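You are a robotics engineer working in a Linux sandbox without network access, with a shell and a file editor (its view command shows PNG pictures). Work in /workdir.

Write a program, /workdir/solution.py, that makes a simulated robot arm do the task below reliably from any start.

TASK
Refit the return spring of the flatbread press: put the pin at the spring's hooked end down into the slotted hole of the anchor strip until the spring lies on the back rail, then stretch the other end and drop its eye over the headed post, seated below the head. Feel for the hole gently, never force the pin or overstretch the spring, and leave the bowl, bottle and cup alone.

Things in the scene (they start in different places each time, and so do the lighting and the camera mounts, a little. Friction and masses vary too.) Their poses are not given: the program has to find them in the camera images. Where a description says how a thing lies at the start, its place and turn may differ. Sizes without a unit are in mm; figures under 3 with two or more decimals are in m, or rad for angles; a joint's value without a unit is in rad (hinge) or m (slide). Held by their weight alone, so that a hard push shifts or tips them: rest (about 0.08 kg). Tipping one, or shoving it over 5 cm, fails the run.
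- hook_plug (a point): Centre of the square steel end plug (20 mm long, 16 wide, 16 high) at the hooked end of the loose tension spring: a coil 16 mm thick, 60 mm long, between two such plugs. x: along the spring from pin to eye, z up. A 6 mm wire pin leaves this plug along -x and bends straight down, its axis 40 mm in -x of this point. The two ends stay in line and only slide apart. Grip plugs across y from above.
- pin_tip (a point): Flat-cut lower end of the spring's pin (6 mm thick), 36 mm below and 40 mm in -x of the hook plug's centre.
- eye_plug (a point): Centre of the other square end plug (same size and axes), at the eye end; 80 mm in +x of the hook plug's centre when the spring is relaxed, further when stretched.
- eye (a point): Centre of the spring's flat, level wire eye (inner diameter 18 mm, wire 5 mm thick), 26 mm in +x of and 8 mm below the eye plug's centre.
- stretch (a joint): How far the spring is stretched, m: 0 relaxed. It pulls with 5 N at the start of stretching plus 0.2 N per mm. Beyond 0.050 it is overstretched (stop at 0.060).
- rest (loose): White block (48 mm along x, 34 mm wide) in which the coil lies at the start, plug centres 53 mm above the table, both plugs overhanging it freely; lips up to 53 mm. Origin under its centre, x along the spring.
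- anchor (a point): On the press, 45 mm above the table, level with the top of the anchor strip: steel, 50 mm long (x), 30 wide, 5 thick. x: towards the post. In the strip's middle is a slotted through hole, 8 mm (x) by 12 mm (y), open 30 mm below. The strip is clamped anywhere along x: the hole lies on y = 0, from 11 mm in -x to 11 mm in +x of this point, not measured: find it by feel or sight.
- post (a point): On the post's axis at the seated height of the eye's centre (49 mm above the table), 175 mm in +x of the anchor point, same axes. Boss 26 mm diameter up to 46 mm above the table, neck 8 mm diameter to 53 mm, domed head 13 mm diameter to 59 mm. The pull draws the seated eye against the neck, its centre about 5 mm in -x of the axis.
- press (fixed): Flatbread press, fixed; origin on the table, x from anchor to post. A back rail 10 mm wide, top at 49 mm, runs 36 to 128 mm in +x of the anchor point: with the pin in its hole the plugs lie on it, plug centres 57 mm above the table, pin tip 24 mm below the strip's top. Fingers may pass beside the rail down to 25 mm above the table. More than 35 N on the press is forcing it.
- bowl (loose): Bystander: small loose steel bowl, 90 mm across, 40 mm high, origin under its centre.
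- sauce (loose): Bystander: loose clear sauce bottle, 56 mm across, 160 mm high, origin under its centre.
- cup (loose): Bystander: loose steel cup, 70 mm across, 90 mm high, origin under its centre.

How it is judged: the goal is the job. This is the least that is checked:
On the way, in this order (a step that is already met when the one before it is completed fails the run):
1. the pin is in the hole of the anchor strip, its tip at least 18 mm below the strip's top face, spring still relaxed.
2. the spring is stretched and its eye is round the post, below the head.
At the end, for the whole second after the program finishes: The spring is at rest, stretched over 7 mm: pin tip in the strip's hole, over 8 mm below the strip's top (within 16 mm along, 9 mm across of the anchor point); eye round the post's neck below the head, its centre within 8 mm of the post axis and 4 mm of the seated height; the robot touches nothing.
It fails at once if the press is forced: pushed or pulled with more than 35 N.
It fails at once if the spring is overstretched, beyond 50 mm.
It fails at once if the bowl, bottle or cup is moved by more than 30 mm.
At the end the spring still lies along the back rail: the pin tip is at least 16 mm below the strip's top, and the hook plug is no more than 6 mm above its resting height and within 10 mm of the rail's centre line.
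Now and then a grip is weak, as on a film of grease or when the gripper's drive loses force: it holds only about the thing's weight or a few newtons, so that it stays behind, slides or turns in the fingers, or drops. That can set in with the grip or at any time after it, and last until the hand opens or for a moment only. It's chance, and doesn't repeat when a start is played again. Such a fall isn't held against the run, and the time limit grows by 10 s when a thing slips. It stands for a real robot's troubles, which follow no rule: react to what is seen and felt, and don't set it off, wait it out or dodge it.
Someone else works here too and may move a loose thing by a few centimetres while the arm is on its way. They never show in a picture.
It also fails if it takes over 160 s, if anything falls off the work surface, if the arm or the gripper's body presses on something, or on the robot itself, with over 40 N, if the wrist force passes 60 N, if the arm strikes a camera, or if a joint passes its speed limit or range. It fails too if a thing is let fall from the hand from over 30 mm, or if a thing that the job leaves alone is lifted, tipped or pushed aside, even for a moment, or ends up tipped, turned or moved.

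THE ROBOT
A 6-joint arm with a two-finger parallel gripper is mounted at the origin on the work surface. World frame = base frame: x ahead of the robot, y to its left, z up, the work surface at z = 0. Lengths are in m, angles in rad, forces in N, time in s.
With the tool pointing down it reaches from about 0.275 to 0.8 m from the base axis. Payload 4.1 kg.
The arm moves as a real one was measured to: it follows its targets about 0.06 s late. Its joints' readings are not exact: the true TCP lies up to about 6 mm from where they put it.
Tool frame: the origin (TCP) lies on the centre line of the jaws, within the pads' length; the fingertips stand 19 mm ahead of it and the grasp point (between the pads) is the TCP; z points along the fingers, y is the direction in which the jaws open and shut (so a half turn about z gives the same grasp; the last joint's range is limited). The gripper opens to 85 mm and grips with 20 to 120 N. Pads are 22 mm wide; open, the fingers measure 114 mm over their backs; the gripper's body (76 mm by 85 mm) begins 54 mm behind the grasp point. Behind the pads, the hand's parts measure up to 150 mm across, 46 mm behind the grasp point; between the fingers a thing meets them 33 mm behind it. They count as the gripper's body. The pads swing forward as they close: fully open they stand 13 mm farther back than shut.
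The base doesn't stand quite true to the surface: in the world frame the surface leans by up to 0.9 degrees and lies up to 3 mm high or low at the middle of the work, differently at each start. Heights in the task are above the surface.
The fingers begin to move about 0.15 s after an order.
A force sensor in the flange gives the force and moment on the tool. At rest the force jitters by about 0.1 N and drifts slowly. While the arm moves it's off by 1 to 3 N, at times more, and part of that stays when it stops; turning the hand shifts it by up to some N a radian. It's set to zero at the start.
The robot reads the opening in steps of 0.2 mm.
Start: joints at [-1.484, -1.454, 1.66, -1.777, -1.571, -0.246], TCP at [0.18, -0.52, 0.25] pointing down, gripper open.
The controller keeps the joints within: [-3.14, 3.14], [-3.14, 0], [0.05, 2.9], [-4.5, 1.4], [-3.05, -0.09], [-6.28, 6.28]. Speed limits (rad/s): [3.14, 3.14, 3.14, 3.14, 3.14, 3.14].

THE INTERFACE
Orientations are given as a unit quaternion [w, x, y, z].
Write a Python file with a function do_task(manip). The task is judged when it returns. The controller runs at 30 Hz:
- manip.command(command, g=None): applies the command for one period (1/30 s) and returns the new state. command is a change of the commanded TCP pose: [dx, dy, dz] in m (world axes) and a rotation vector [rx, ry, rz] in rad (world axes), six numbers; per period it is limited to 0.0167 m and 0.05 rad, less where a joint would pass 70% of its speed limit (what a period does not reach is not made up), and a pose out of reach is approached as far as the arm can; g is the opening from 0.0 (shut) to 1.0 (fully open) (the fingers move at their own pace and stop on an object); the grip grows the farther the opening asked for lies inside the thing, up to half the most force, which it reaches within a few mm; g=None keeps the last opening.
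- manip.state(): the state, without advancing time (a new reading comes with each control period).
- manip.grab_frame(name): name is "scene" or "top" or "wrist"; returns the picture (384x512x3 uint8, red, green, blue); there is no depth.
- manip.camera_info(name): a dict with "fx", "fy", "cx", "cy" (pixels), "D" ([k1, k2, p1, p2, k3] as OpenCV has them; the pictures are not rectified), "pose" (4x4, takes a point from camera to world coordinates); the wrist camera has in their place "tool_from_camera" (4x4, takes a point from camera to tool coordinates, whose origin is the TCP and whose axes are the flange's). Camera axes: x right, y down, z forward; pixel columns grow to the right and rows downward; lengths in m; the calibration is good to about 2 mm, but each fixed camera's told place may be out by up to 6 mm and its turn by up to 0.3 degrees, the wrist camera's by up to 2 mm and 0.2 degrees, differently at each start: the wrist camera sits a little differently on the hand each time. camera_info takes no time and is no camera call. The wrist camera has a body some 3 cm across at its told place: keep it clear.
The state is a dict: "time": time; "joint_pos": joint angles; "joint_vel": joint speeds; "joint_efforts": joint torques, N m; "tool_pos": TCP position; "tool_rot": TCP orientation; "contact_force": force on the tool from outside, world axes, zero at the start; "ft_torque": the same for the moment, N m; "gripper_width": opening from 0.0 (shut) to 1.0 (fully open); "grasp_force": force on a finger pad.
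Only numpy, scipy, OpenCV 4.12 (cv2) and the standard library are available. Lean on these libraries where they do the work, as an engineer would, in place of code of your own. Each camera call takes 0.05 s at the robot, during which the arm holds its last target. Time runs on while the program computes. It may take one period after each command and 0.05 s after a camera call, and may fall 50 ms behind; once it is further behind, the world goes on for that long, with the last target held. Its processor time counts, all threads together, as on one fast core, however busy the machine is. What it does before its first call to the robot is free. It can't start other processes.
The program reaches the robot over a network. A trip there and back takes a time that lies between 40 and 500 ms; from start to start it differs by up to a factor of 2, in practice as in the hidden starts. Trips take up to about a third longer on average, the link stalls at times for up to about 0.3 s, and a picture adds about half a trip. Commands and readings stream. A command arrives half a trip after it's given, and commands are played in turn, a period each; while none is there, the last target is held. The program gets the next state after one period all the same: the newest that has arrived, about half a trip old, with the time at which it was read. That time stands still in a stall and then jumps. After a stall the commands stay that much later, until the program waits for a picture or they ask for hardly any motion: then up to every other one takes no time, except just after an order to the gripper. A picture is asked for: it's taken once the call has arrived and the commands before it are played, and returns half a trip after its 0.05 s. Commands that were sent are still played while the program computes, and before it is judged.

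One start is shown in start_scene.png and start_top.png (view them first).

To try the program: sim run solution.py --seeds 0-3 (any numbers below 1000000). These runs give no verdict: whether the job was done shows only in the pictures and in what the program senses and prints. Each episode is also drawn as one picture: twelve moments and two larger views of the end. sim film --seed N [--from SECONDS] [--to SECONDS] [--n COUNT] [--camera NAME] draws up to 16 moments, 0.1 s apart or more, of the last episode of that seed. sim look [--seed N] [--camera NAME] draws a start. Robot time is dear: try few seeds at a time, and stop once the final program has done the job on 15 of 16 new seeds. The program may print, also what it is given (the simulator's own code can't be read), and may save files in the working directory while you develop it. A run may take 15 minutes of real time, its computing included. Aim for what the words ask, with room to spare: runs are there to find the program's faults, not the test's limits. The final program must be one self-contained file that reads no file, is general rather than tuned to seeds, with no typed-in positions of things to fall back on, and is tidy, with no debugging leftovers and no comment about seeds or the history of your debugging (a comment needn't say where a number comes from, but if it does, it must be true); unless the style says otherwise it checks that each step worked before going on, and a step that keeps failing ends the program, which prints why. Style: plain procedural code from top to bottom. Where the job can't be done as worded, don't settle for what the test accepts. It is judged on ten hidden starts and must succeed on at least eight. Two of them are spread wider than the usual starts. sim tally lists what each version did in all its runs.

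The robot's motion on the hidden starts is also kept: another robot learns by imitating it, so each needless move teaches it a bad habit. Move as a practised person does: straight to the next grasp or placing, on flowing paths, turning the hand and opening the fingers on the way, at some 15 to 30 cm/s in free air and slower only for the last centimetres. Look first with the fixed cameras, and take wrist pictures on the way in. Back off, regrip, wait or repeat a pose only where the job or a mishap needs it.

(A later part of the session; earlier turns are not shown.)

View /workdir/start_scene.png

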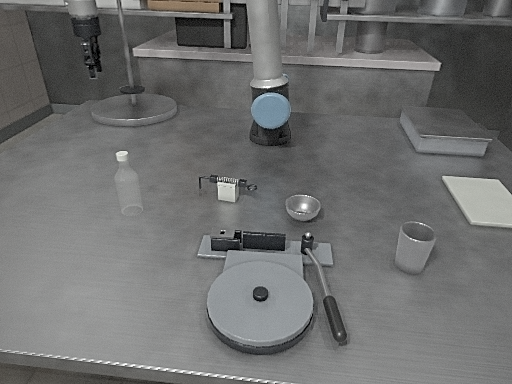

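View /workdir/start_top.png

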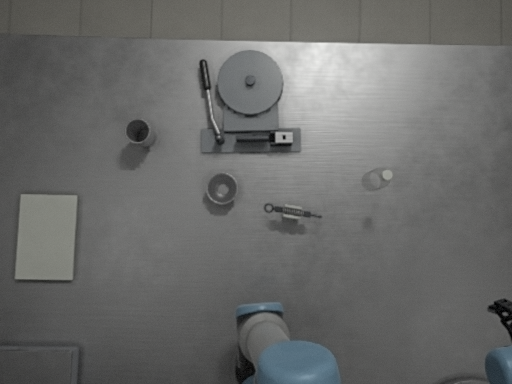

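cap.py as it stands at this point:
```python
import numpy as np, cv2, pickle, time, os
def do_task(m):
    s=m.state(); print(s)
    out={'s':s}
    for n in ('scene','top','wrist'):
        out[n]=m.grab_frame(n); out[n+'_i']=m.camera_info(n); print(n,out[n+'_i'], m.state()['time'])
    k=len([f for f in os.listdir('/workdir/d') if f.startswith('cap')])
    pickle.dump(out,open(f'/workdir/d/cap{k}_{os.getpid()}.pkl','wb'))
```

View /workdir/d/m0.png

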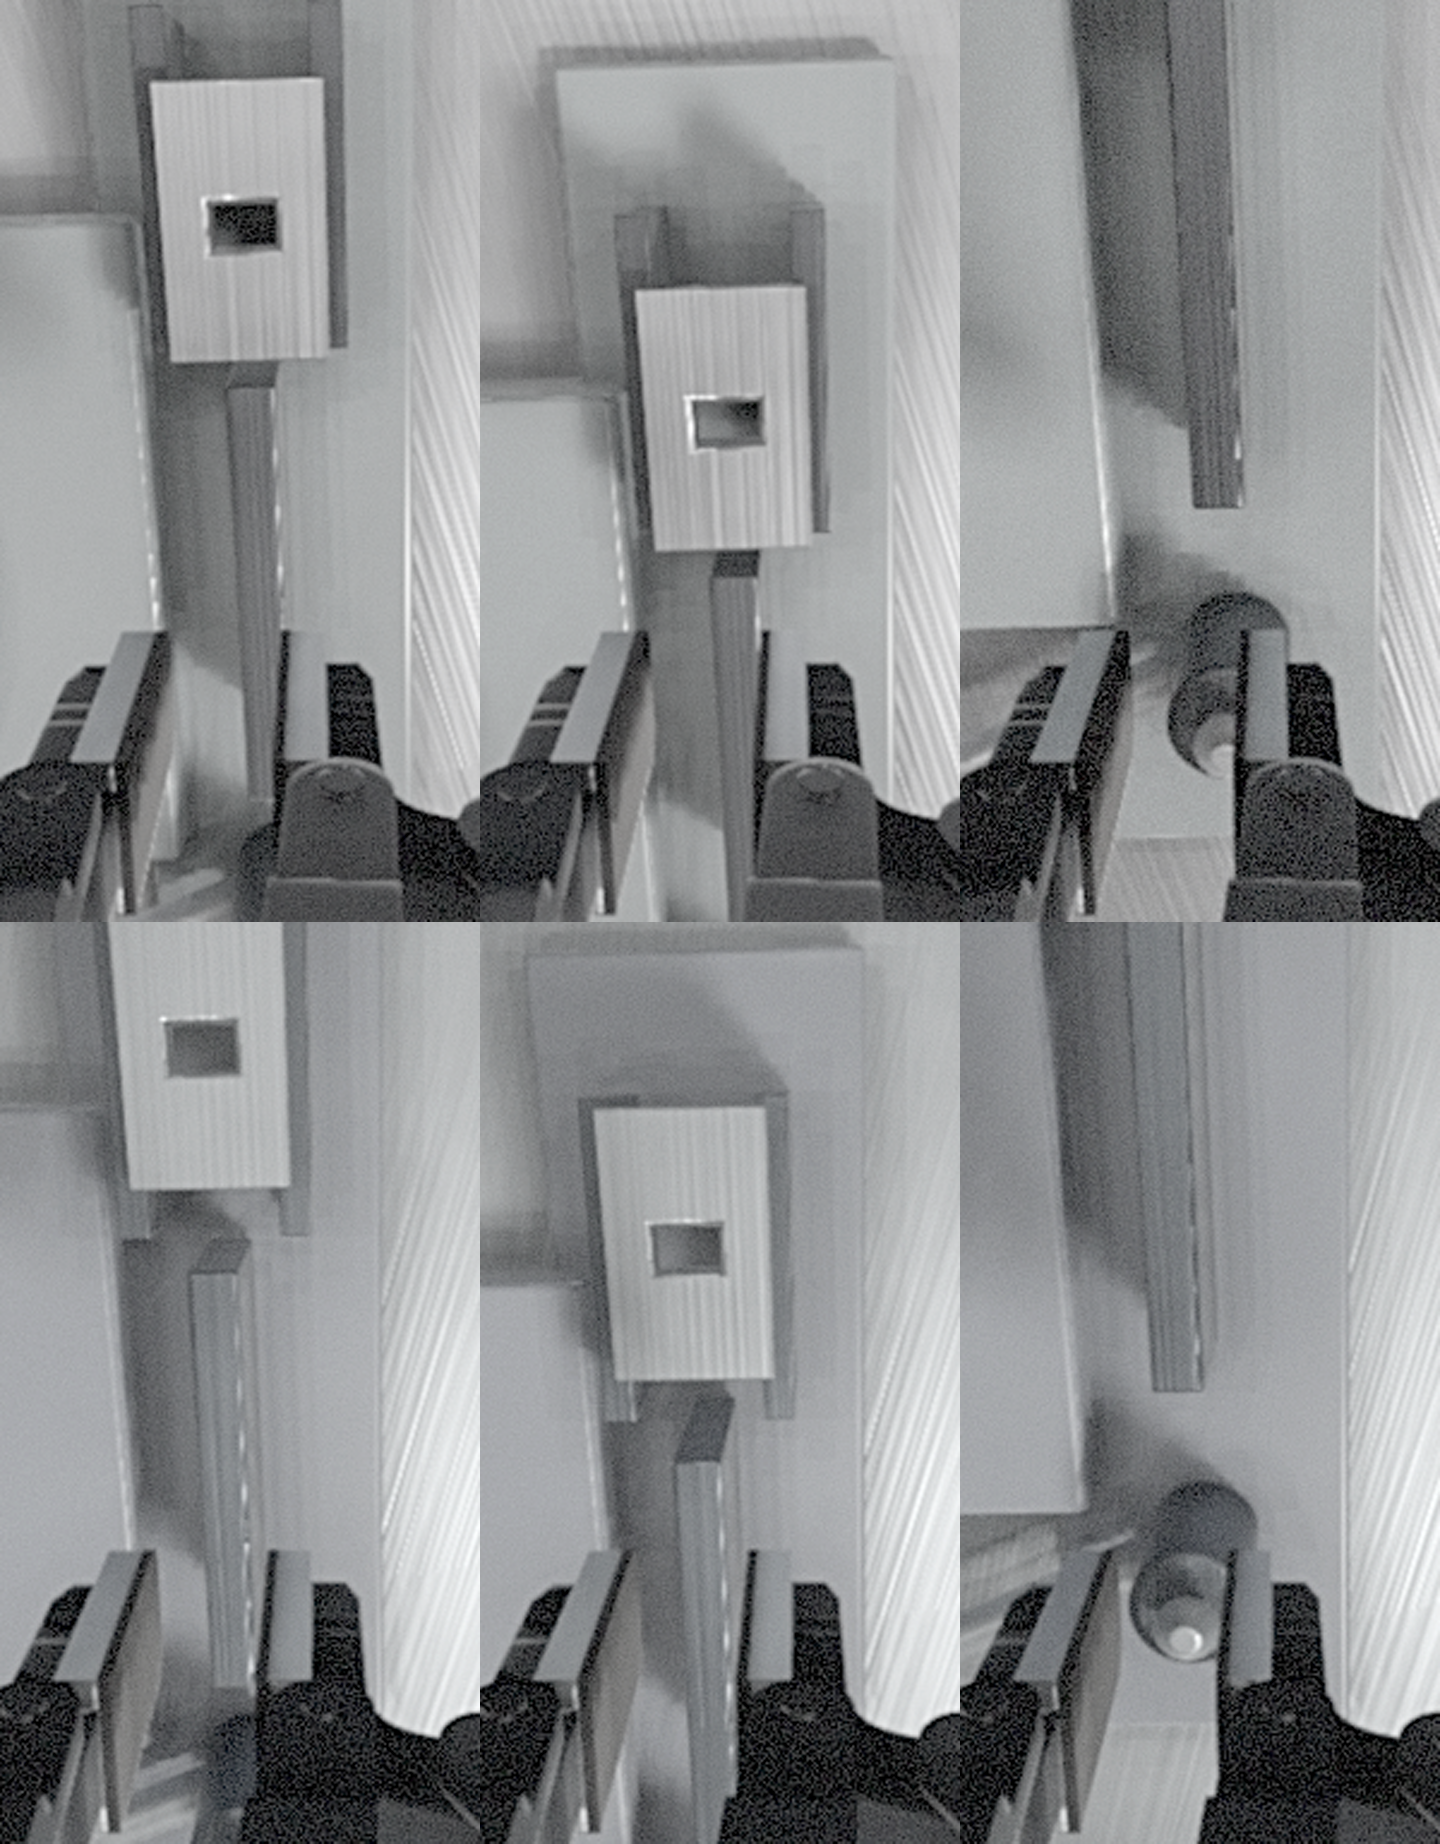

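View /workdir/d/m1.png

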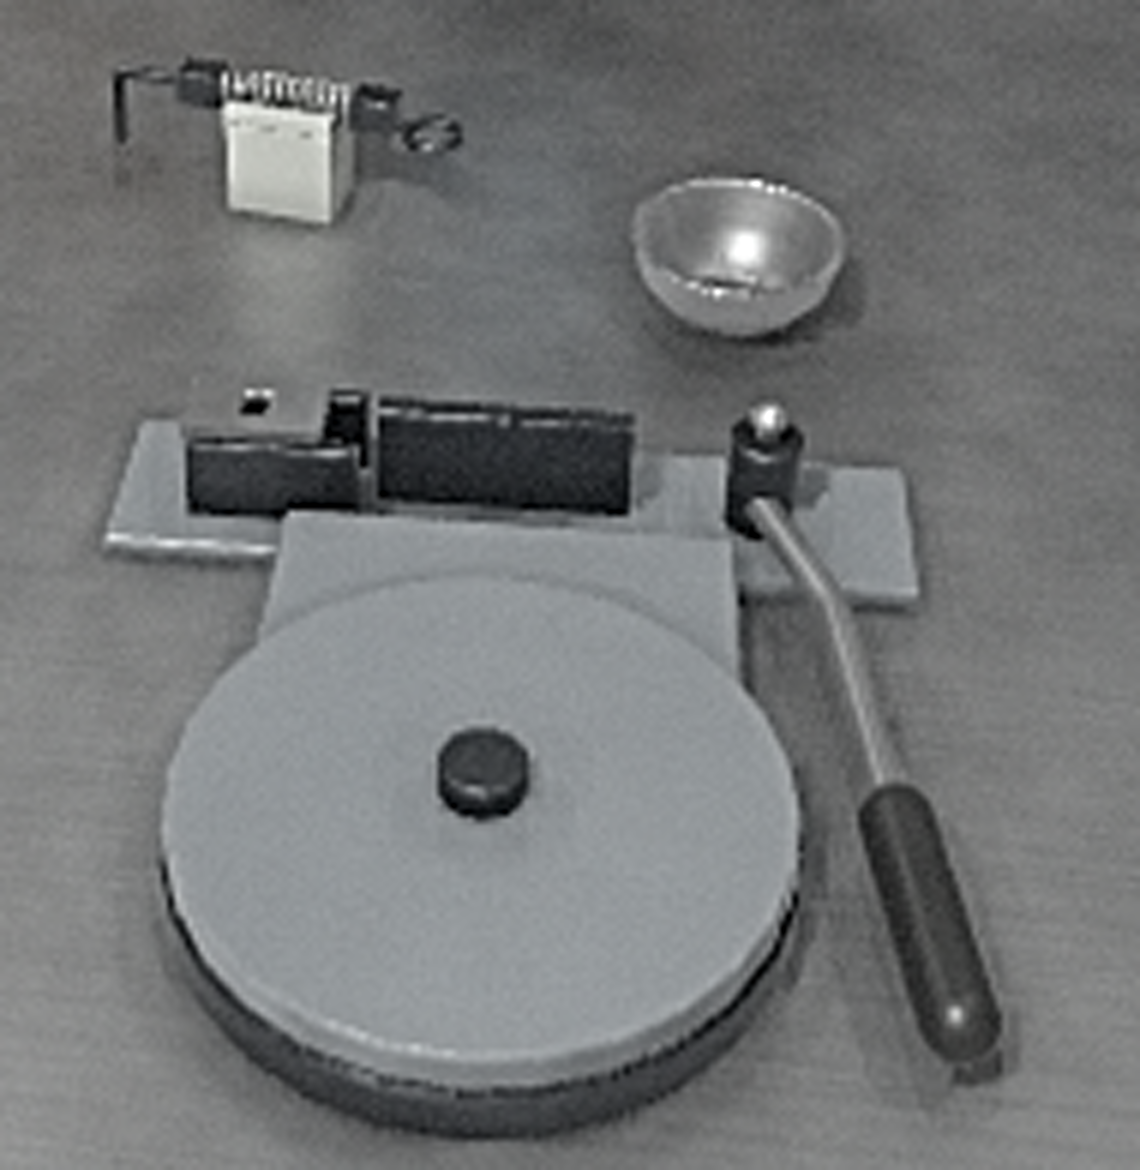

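```bash
cd /workdir; cat > vis.py <<'E'
import cv2
import numpy as np
from scipy.optimize import least_squares
from scipy.spatial.transform import Rotation

MM = 0.001
X, Y, Z = np.eye(3)

# Shapes for the cameras, in mm: (kind, geometry, shade, slide). Shade is +1 for a part darker than
# what lies round it and -1 for a lighter one; slide is how the part moves along x with the shape's
# one free length (the strip's offset, the spring's stretch).
SPRING = [  # origin at the eye plug's centre
    ("box", ((-10, -8, -8), (10, 8, 8)), 1, 0),
    ("ring", ((26, 0, -8), 11.5, 2.5), 1, 0),
    ("box", ((-90, -8, -8), (-70, 8, 8)), 1, -1),
    ("rod", ((-120, 0, 0), (-90, 0, 0), 3), 1, -1),
    ("rod", ((-120, 0, 0), (-120, 0, -36), 3), 1, -1),
    ("ball", ((-120, 0, 0), 3), 1, -1),
    ("screen", ((-70, -7, -7), (-10, 7, 7)), 0, 0),
]
REST = [  # the lips of the rest, in the spring's frame
    ("face", ((-64, 9, 0), (-16, 17, 0)), -1, 0),
    ("face", ((-64, -17, 0), (-16, -9, 0)), -1, 0),
]
PRESS = [  # origin on the table under the anchor point
    ("face", ((-25, -15, 45), (25, 15, 45)), -1, 1),
    ("face", ((-4, -6, 45), (4, 6, 45)), 1, 1),
    ("box", ((36, -5, 10), (128, 5, 49)), 1, 0),
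    ("drum", ((175, 0, 10), 13, 36), 1, 0),
    ("screen", ((-25, -15, 40), (25, 15, 44.5)), 0, 1),
]


def frame(position, rotation=Rotation.identity()):
    T = np.eye(4)
    T[:3, :3], T[:3, 3] = rotation.as_matrix(), position
    return T


def turn(axis, angle):
    return Rotation.from_rotvec(axis * angle)


def apply(T, points):
    return points @ T[:3, :3].T + T[:3, 3]


def unit(v):
    return v / (np.linalg.norm(v, axis=-1, keepdims=True) + 1e-12)


def yaw_of(T):
    return np.arctan2(T[1, 0], T[0, 0])


def project(view, points):
    p = apply(np.linalg.inv(view["pose"]), points)
    u = p[..., :2] / np.maximum(p[..., 2:], 0.01)
    u = u * (1 + view["D"][0] * np.sum(u * u, axis=-1, keepdims=True))
    return u * [view["fx"], view["fy"]] + [view["cx"], view["cy"]]


def sample(image, pixels):
    return cv2.remap(image, pixels.astype(np.float32), None, cv2.INTER_LINEAR, borderMode=cv2.BORDER_REPLICATE)


def hidden(points, eye, low, high):
    """Which points the box (low, high) hides from the eye."""
    ray = eye - points + 1e-9
    a, b = (np.array(low) - points) / ray, (np.array(high) - points) / ray
    enter, leave = np.minimum(a, b).max(axis=1), np.maximum(a, b).min(axis=1)
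    return (leave > np.maximum(enter, 0)) & (enter < 1)


def part_outline(kind, geometry, eye, step):
    """Pieces (points, tangents, outward directions) of one part's outline as seen from the eye, in mm."""
    def line(a, b):
        n = max(int(np.linalg.norm(b - a) / step), 1)
        return a + np.outer((np.arange(n) + 0.5) / n, b - a), np.tile(unit(b - a), (n, 1))

    def circle(radius):
        angle = np.linspace(0, 2 * np.pi, max(int(2 * np.pi * radius / step), 8), endpoint=False)
        return np.outer(np.cos(angle), X) + np.outer(np.sin(angle), Y)

    def flanks(axis, tangent, radius):
        side = unit(np.cross(tangent, eye - axis))
        return [(axis + s * radius * side, tangent, s * side) for s in (1, -1)]

    first = np.array(geometry[0], float)
    pieces = []
    if kind in ("box", "face"):
        corners = np.array(geometry, float)
        for along, i, j in ((0, 1, 2), (1, 0, 2), (2, 0, 1))[:2 if kind == "face" else 3]:
            for si, sj in ((0, 1), (1, 1), (0, 0), (1, 0))[:2 if kind == "face" else 4]:
                a, b = corners.copy()
                a[i] = b[i] = corners[si, i]
                a[j] = b[j] = corners[sj, j]
                ni, nj = np.eye(3)[i] * (2 * si - 1), np.eye(3)[j] * (2 * sj - 1)
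                if kind == "face" or ((eye - a) @ ni > 0) != ((eye - a) @ nj > 0):
                    points, tangent = line(a, b)
                    pieces.append((points, tangent, np.tile(ni if kind == "face" else ni + nj, (len(points), 1))))
    elif kind == "rod":
        pieces = flanks(*line(first, np.array(geometry[1], float)), geometry[2])
    elif kind == "ring":
        radial = circle(geometry[1])
        pieces = flanks(first + geometry[1] * radial, np.cross(Z, radial), geometry[2])
    elif kind == "ball":
        sight = unit(eye - first)
        u = unit(np.cross(sight, X))
        radial = circle(2 * geometry[1]) @ np.array([u, np.cross(sight, u), sight])
        radial = radial[(radial[:, 0] < -0.3) & (radial[:, 2] > -0.3)]
        pieces = [(first + geometry[1] * radial, np.cross(sight, radial), radial)]
    elif kind == "drum":
        radial = circle(geometry[1])
        far = radial @ (eye - first) < geometry[1]
        pieces = [(first + geometry[1] * radial + np.outer(far, geometry[2] * Z), np.cross(Z, radial), radial)]
    return pieces


def outline(shape, T, slide, view, step):
    """The shape's visible outline: points in its own frame, their slide factors, and the
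    picture directions in which the brightness should rise across them."""
    eye = apply(np.linalg.inv(T), view["pose"][:3, 3]) / MM
    rows = []
    for index, (kind, geometry, shade, factor) in enumerate(shape):
        for points, tangent, outward in part_outline(kind, geometry, eye - factor * slide / MM * X, step):
            rows.append(np.c_[points, tangent, outward * shade, np.tile([factor, index], (len(points), 1))])
    rows = np.vstack(rows)
    placed = rows[:, :3] + np.outer(rows[:, 9] * slide / MM, X)
    seen = np.ones(len(rows), bool)
    for index, (kind, geometry, _, factor) in enumerate(shape):
        if kind in ("box", "screen"):
            low, high = np.array(geometry) + factor * slide / MM * X
            seen &= ~hidden(placed, eye, low, high) | (rows[:, 10] == index)
    world = apply(T, placed * MM)
    for to_box, low, high in view["screens"]:
        seen &= ~hidden(apply(to_box, world) / MM, apply(to_box, view["pose"][:3, 3]) / MM, low, high)
    pixel = project(view, world)
    seen &= np.all((pixel > 4) & (pixel < np.array(view["grey"].shape[::-1]) - 5), axis=1)
    along, out = (project(view, world + rows[:, k:k + 3] @ T[:3, :3].T * 1e-4) - pixel for k in (3, 6))
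    normal = unit(along[:, ::-1] * [1, -1])
    normal *= np.sign(np.sum(normal * out, axis=1, keepdims=True))
    return rows[seen, :3] * MM, rows[seen, 9], normal[seen]


def edge_field(grey, blur):
    """Brightness gradients, with all clear edges scaled to about the same length."""
    smooth = cv2.GaussianBlur(np.log(grey + 12), (0, 0), blur)
    field = np.dstack([cv2.Sobel(smooth, cv2.CV_32F, 1, 0), cv2.Sobel(smooth, cv2.CV_32F, 0, 1)]) * blur / 8
    return field / np.sqrt(np.sum(field ** 2, axis=2, keepdims=True) + 0.04 ** 2)


def search(shape, view, poses, slides, centre, reach, cell, height):
    """Slide the outline of each given pose over a map of the picture at the given height.
    Returns (score, pose, slide) for each, the best first."""
    pad = int(0.26 / cell / 2) + 30
    xs, ys = (centre[k] + cell * np.arange(-int(reach[k] / cell) - pad, int(reach[k] / cell) + pad + 1) for k in (0, 1))
    gx, gy = np.meshgrid(xs, ys)
    pixels = project(view, np.dstack([gx, gy, np.full_like(gx, height)]))
    field = edge_field(sample(view["grey"], pixels), 1.0)
    field *= np.all((pixels > 1) & (pixels < np.array(view["grey"].shape[::-1]) - 2), axis=2)[..., None]
    eye = view["pose"][:3, 3]
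    open_view = dict(view, screens=[])
    found = []
    for T in poses:
        for slide in slides:
            points, factor, normal = outline(shape, T, slide, open_view, cell / MM)
            if len(points) < 20:
                continue
            world = apply(T, points + np.outer(factor * slide, X))
            flat = eye + (world - eye) * (height - eye[2]) / (world[:, 2:] - eye[2])
            jacobian = np.stack([project(view, flat + 1e-4 * e) - project(view, flat) for e in (X, Y)], axis=1)
            rise = unit(np.einsum("nij,nj->ni", jacobian, normal))
            spot = (flat[:, :2] - [xs[0], ys[0]]) / cell
            corner = np.floor(spot.min(axis=0))
            index = np.rint(spot - corner).astype(int)
            template = np.zeros((index[:, 1].max() + 1, index[:, 0].max() + 1, 2), np.float32)
            np.add.at(template, (index[:, 1], index[:, 0]), rise / len(points))
            _, score, _, best = cv2.minMaxLoc(cv2.matchTemplate(field, template, cv2.TM_CCORR))
            found.append((score, frame(np.r_[(best - corner) * cell, 0]) @ T, slide))
    return sorted(found, key=lambda f: -f[0])


def fit(shape, views, T, slide, leeway, ranges):
    """Pull the shape's outline onto the edges in the pictures. leeway holds how far the start may be
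    off (x, y, z, three turns, slide; in the shape's frame) and ranges the search range of each pass, in
    pixels. Returns the pose, the slide and the share of the outline that lies on an edge."""
    def posed(q):
        d = q * leeway
        return T @ frame(d[:3], Rotation.from_rotvec(d[3:6])), slide + d[6]

    def misses(q):
        pose, s = posed(q)
        return np.concatenate([np.sum((project(view, apply(pose, points + np.outer(factor * s, X))) - edge) * normal, axis=1)
                               for view, points, factor, normal, edge in matches])

    q = np.zeros(7)
    for reach in ranges:
        pose, s = posed(q)
        matches, weights = [], []
        offsets = np.arange(-reach - 1, reach + 1.01, 0.25)
        for view in views:
            points, factor, normal = outline(shape, pose, s, view, 1.5)
            if len(points) < 20:
                return pose, s, 0.0
            pixel = project(view, apply(pose, points + np.outer(factor * s, X)))
            smooth = cv2.GaussianBlur(view["grey"], (0, 0), 0.7)
            profile = sample(smooth, pixel[:, None] + offsets[:, None] * normal[:, None])
            rise = (profile[:, 4:] - profile[:, :-4]) / (profile.mean(axis=1, keepdims=True) + 12)
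            at = offsets[2:-2]
            peak = np.argmax(rise[:, 1:-1] * np.exp(-0.5 * (at[1:-1] / reach) ** 2), axis=1) + 1
            near = np.abs(at - at[peak, None]) <= 1
            bump = np.clip(rise - 0.5 * rise[np.arange(len(peak)), peak, None], 0, None) * near + 1e-9
            shift = np.sum(bump * at, axis=1) / np.sum(bump, axis=1)
            matches.append((view, points, factor, normal, pixel + shift[:, None] * normal))
            weights.append(np.clip(rise[np.arange(len(peak)), peak] / 0.12, 0, 1))
        weights = np.concatenate(weights)
        for _ in range(2):
            trust = weights / np.sqrt(1 + (misses(q) / (0.25 * reach)) ** 2)
            q = least_squares(lambda v: np.r_[trust * misses(v), v], q, method="lm", max_nfev=24).x
    return *posed(q), np.mean((np.abs(misses(q)) < 1.0) & (weights > 0.3))


def make_view(image, info, hand=None, width=0):
    view = dict(info, grey=cv2.cvtColor(image, cv2.COLOR_RGB2GRAY).astype(np.float32), screens=[])
    if hand is not None:
        view["pose"] = hand @ info["tool_from_camera"]
        gap = width * 42.5
        to_hand = np.linalg.inv(hand)
        for s in (1, -1):
            for a, b in (((-13, s * (gap - 1.5), -40), (13, s * (gap + 18), 21)), ((-21, s * (gap - 1.5), -60), (21, s * 75, -12))):
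                view["screens"].append((to_hand, np.minimum(a, b), np.maximum(a, b)))
    return view
E
cat > dbg.py <<'E'
from vis import *
def draw(view,items,scale=2,crop=None):
    g=view['grey']; im=cv2.cvtColor((255*(g/max(g.max(),1))**.7).astype(np.uint8),cv2.COLOR_GRAY2BGR)
    im=cv2.resize(im,None,fx=scale,fy=scale,interpolation=cv2.INTER_CUBIC)
    for (shape,T,s),c in zip(items,[(0,0,255),(0,255,0),(255,100,0),(0,255,255)]):
        p,f,n=outline(shape,T,s,view,1.5)
        for u in project(view,apply(T,p+np.outer(f*s,X))):
            cv2.circle(im,tuple(np.rint((u+.5)*scale-.5).astype(int)),0 if scale<2.5 else 1,c,-1)
    return im
def desc(T): return '%s rpy %s'%(np.round(T[:3,3]*1e3,2),np.round(Rotation.from_matrix(T[:3,:3]).as_euler('xyz',degrees=True),2))
def hand_of(s): return frame(s['tool_pos'],Rotation.from_quat(s['tool_rot'],scalar_first=True))
def grid(ims,n):
    ims=list(ims)+[ims[0]*0]*(-len(ims)%n)
    return np.vstack([np.hstack(ims[i:i+n]) for i in range(0,len(ims),n)])
E
cat > t1.py <<'E'
from dbg import *
import pickle,time
cv2.setNumThreads(1)
d=pickle.load(open('d/cap0_1145.pkl','rb'))
o=[]
for k in range(24):
    v=make_view(cv2.imread(f'pics/look_{6+k}.png')[...,::-1].copy(),d['top_i'])
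    t=time.time()
    c=np.array([.55,0,0])
    P=search(PRESS,v,[frame(c,turn(Z,a)) for a in np.radians(np.arange(45,136,3))],[-.007,0,.007],c,(.15,.3),.003,.047)
    S=search(SPRING+REST,v,[frame(c+.053*Z,turn(Z,a)) for a in np.radians(np.arange(0,360,5))],[0],c,(.15,.3),.003,.053)
    t1=time.time()
    p=fit(PRESS,[v],P[0][1],P[0][2],np.array([.005,.005,1e-4,1e-4,1e-4,.05,.01]),[2,1.5,1])
    s=fit(SPRING+REST,[v],S[0][1],0,np.array([.005,.005,1e-4,1e-4,1e-4,.05,1e-5]),[2,1.5,1])
    def second(L): return next(f[0] for f in L if np.linalg.norm(f[1][:3,3]-L[0][1][:3,3])>.02)
    print(k,'%.2f %.2f | %.2f %.2f'%(P[0][0],second(P+[(0,np.eye(4))]),S[0][0],second(S)),desc(p[0]),'%.1f %.2f'%(p[1]*1e3,p[2]),desc(s[0]),'%.2f'%s[2],'t %.2f %.2f'%(t1-t,time.time()-t1))
    o.append(draw(v,[(PRESS,p[0],p[1]),(SPRING,s[0],0)])[160:520,240:800])
cv2.imwrite('d/m0.png',grid(o,4))
E
python t1.py
```

View /workdir/d/m0.png

```text
0 0.69 0.48 | 0.66 0.53 [609.64 -13.12   0.  ] rpy [ 0.   -0.   72.97] 7.1 0.87 [533.08 140.88  53.  ] rpy [-0.    0.   70.51] 0.95 t 1.28 0.05
1 0.72 0.51 | 0.60 0.50 [542.37 -31.79  -0.  ] rpy [-0.    0.   96.24] 11.6 0.74 [ 445.43 -158.28   53.  ] rpy [-0.   -0.   87.32] 0.95 t 1.29 0.06
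2 0.81 0.45 | 0.66 0.54 [ 618.89 -253.58    0.  ] rpy [ 0.   -0.   76.66] 4.3 0.88 [566.82 -81.25  53.  ] rpy [-0.    0.   84.26] 0.91 t 1.19 0.05
3 0.82 0.51 | 0.63 0.50 [585.11 -53.24  -0.  ] rpy [ 0.    0.   92.39] -7.5 0.99 [446.21  67.91  53.  ] rpy [-0.   -0.   93.65] 0.93 t 1.24 0.06
4 0.87 0.48 | 0.61 0.52 [555.48  32.32   0.  ] rpy [ 0.  -0.  77.7] 4.2 0.98 [445.24 289.53  53.  ] rpy [ -0.    -0.   118.09] 0.91 t 1.24 0.06
5 0.70 0.53 | 0.65 0.55 [ 623.76 -131.61    0.  ] rpy [ 0.   -0.   75.94] 9.7 0.66 [533.45  46.12  53.  ] rpy [-0.   -0.   60.76] 0.89 t 1.24 0.06
6 0.72 0.48 | 0.72 0.48 [622.74  -4.3    0.  ] rpy [ 0.  -0.  85.5] 9.7 0.88 [499.22 -29.08  53.  ] rpy [ -0.    -0.   124.94] 0.95 t 1.16 0.05
7 0.81 0.52 | 0.72 0.56 [544.21 -19.59  -0.  ] rpy [ 0.  -0.  80.6] -4.3 0.92 [ 465.39 -183.31   53.  ] rpy [-0.    0.   70.19] 0.96 t 1.30 0.05
8 0.69 0.47 | 0.61 0.52 [651.91   2.57  -0.  ] rpy [ -0.     0.   103.88] 10.7 0.67 [531.29 238.67  53.  ] rpy [-0.   -0.   62.55] 0.96 t 1.39 0.07
9 0.89 0.52 | 0.66 0.52 [561.94  -6.9    0.  ] rpy [ 0.   -0.   99.15] 6.5 0.89 [425.59 -76.12  53.  ] rpy [-0.   -0.   74.55] 0.96 t 1.44 0.06
10 0.73 0.53 | 0.60 0.51 [ 551.44 -205.73    0.  ] rpy [-0.  -0.  72.2] 9.5 0.72 [485.02  87.14  53.  ] rpy [-0.    0.   66.35] 0.92 t 1.74 0.08
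11 0.66 0.54 | 0.66 0.53 [ 644.15 -184.06    0.  ] rpy [-0.   -0.   66.27] 9.3 0.59 [490.31  69.79  53.  ] rpy [-0.   -0.   80.78] 0.91 t 1.94 0.09
12 0.79 0.50 | 0.60 0.46 [637.51 -10.64   0.  ] rpy [ 0.   -0.   80.46] 7.8 0.84 [516.11 -54.21  53.  ] rpy [-0.   -0.   98.37] 0.93 t 2.01 0.07
13 0.76 0.41 | 0.52 0.47 [ 662.7  -181.93    0.  ] rpy [-0.    0.   82.88] 10.6 0.78 [477.58 211.17  53.  ] rpy [ -0.     0.   113.27] 0.86 t 1.27 0.06
14 0.85 0.49 | 0.67 0.50 [645.22 -93.66  -0.  ] rpy [ -0.    -0.   107.48] 0.7 0.80 [530.96 -42.92  53.  ] rpy [ -0.    -0.   120.18] 0.92 t 1.30 0.09
15 0.76 0.45 | 0.58 0.49 [ 573.52 -170.33    0.  ] rpy [-0.   0.  81.6] 10.0 0.69 [537.3   78.63  53.  ] rpy [-0.   -0.   83.47] 0.86 t 1.79 0.05
16 0.78 0.54 | 0.64 0.50 [ 647.79 -144.32    0.  ] rpy [ 0.   -0.   85.64] 0.6 0.95 [ 534.82 -213.21   53.  ] rpy [-0.    0.   90.79] 0.92 t 1.61 0.10
17 0.66 0.46 | 0.61 0.50 [ 630.72 -100.79   -0.  ] rpy [ 0.   -0.   81.59] 11.5 0.64 [ 440.99 -149.6    53.  ] rpy [-0.   -0.   97.76] 0.92 t 1.82 0.10
18 0.65 0.51 | 0.66 0.51 [635.49 -14.17   0.  ] rpy [ 0.   -0.   76.98] 9.7 0.85 [ 551.23 -133.85   53.  ] rpy [-0.   -0.   95.37] 0.96 t 1.83 0.08
19 0.76 0.50 | 0.58 0.49 [606.01 -25.86   0.  ] rpy [ 0.   -0.   75.38] -5.7 0.92 [470.44 -20.05  53.  ] rpy [-0.  -0.  87.2] 0.93 t 1.86 0.09
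20 0.69 0.61 | 0.61 0.49 [642.71 -51.19  -0.  ] rpy [-0.   -0.   94.52] 11.2 0.66 [463.48 -35.88  53.  ] rpy [ -0.    -0.   112.36] 0.98 t 1.39 0.06
21 0.81 0.54 | 0.61 0.48 [636.87 -57.36  -0.  ] rpy [-0.   -0.   78.32] 10.4 0.82 [550.44  95.44  53.  ] rpy [ -0.    -0.   105.29] 0.86 t 1.38 0.11
22 0.82 0.53 | 0.65 0.53 [ 551.32 -198.8     0.  ] rpy [ 0.    0.   95.82] -0.7 0.96 [ 471.66 -189.58   53.  ] rpy [-0.   -0.   73.37] 0.96 t 1.26 0.06
23 0.83 0.51 | 0.53 0.52 [ 621.48 -206.35    0.  ] rpy [-0.    0.   81.44] 3.1 0.80 [517.68 -15.18  53.  ] rpy [ -0.    -0.   116.89] 0.89 t 1.39 0.07
```

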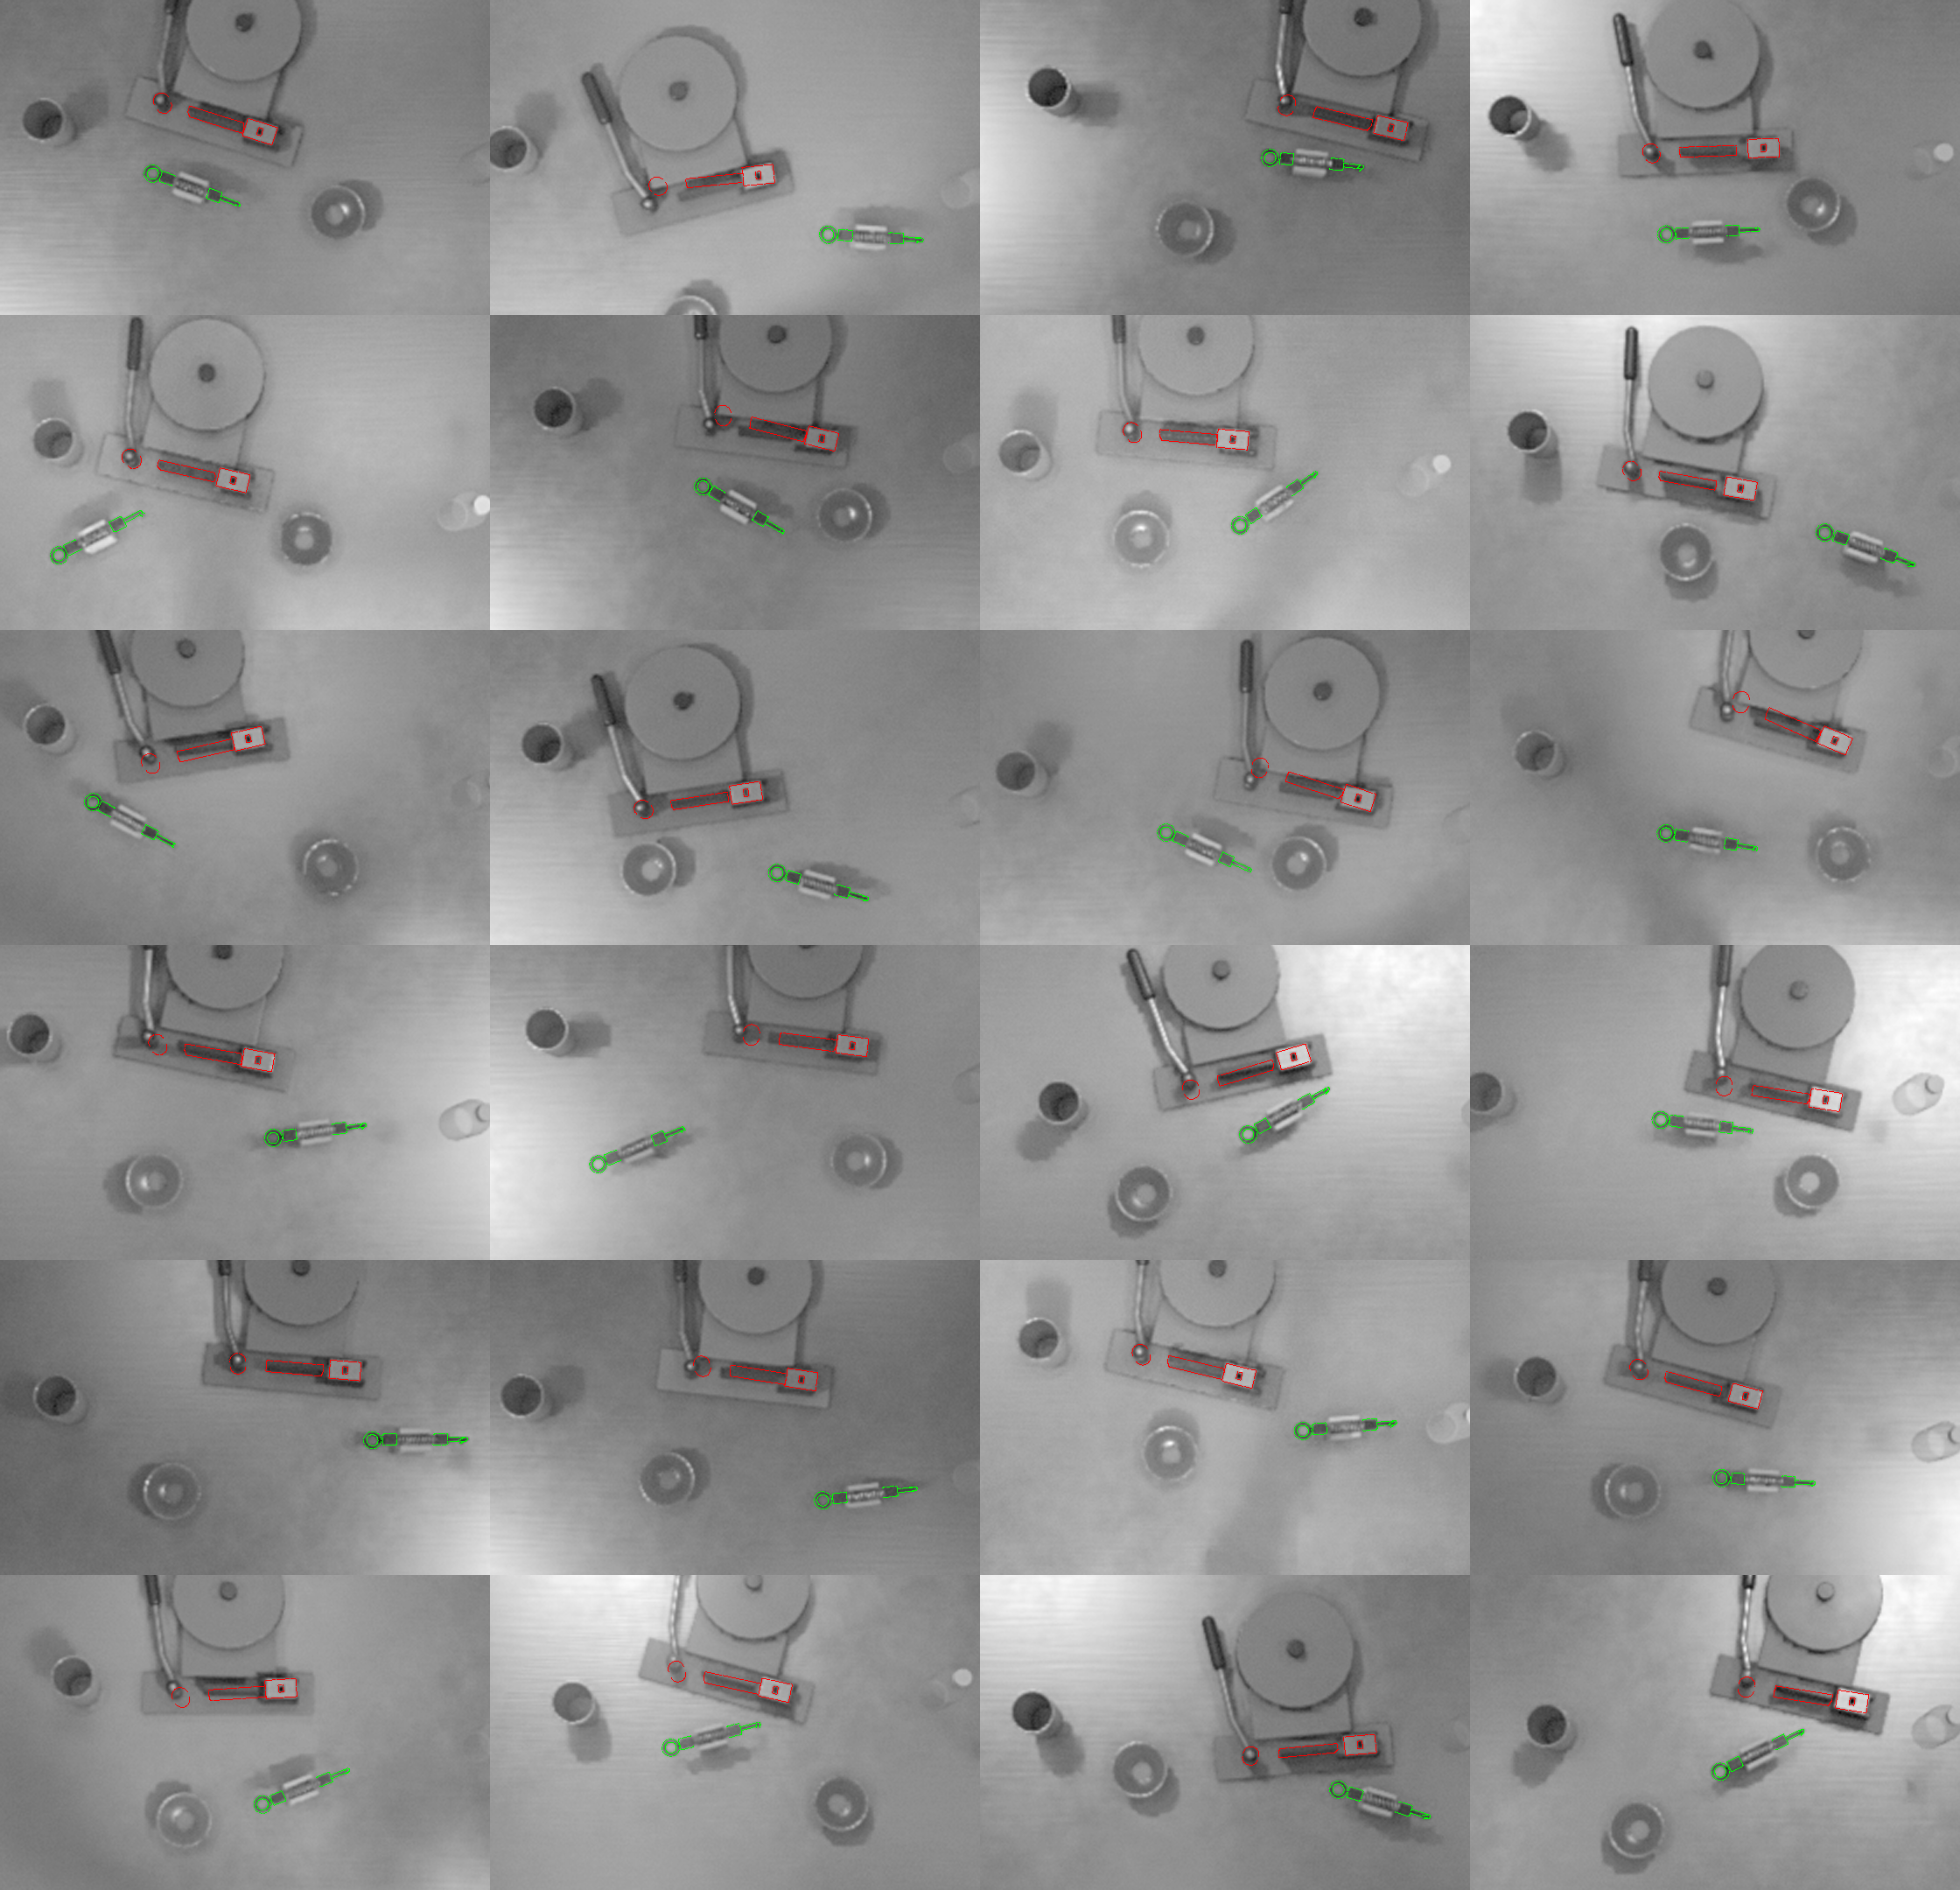

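```bash
cd /workdir; cat > cap.py <<'E'
import pickle, os
def do_task(m):
    out={}
    for n in ('scene','top'):
        out[n]=m.grab_frame(n); out[n+'_i']=m.camera_info(n)
    name='cap_%d'%(out['top_i']['pose'][0,3]*1e6); print(name)
    pickle.dump(out,open(f'/workdir/d/{name}.pkl','wb'))
E
sim run cap.py --seeds 2-13 | grep -E "^seed.*ran|cap_" | paste - - | tee d/caps.txt
cat > t2.py <<'E'
from dbg import *
import pickle,glob
files=['d/cap0_1145.pkl','d/cap1_1146.pkl']+['d/'+l.split()[-1]+'.pkl' for l in open('d/caps.txt')]
caps=[pickle.load(open(f,'rb')) for f in files]
E
python - <<'E'
from t2 import *
cv2.imwrite('d/m0.png',grid([draw(make_view(d['scene'],d['scene_i']),[])[260:700,260:820] for d in caps[:12]],4))
E
```

View /workdir/d/m0.png

```text
seed 2: ran (2.73 s)	    cap_382630
seed 3: ran (2.48 s)	    cap_396439
seed 4: ran (3.01 s)	    cap_415417
seed 5: ran (3.0 s)	    cap_392156
seed 6: ran (2.99 s)	    cap_396385
seed 7: ran (2.95 s)	    cap_364382
seed 8: ran (3.05 s)	    cap_394362
seed 9: ran (2.44 s)	    cap_414923
seed 10: ran (3.02 s)	    cap_396723
seed 11: ran (2.98 s)	    cap_392176
seed 12: ran (3.01 s)	    cap_384453
seed 13: ran (3.0 s)	    cap_422721
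```

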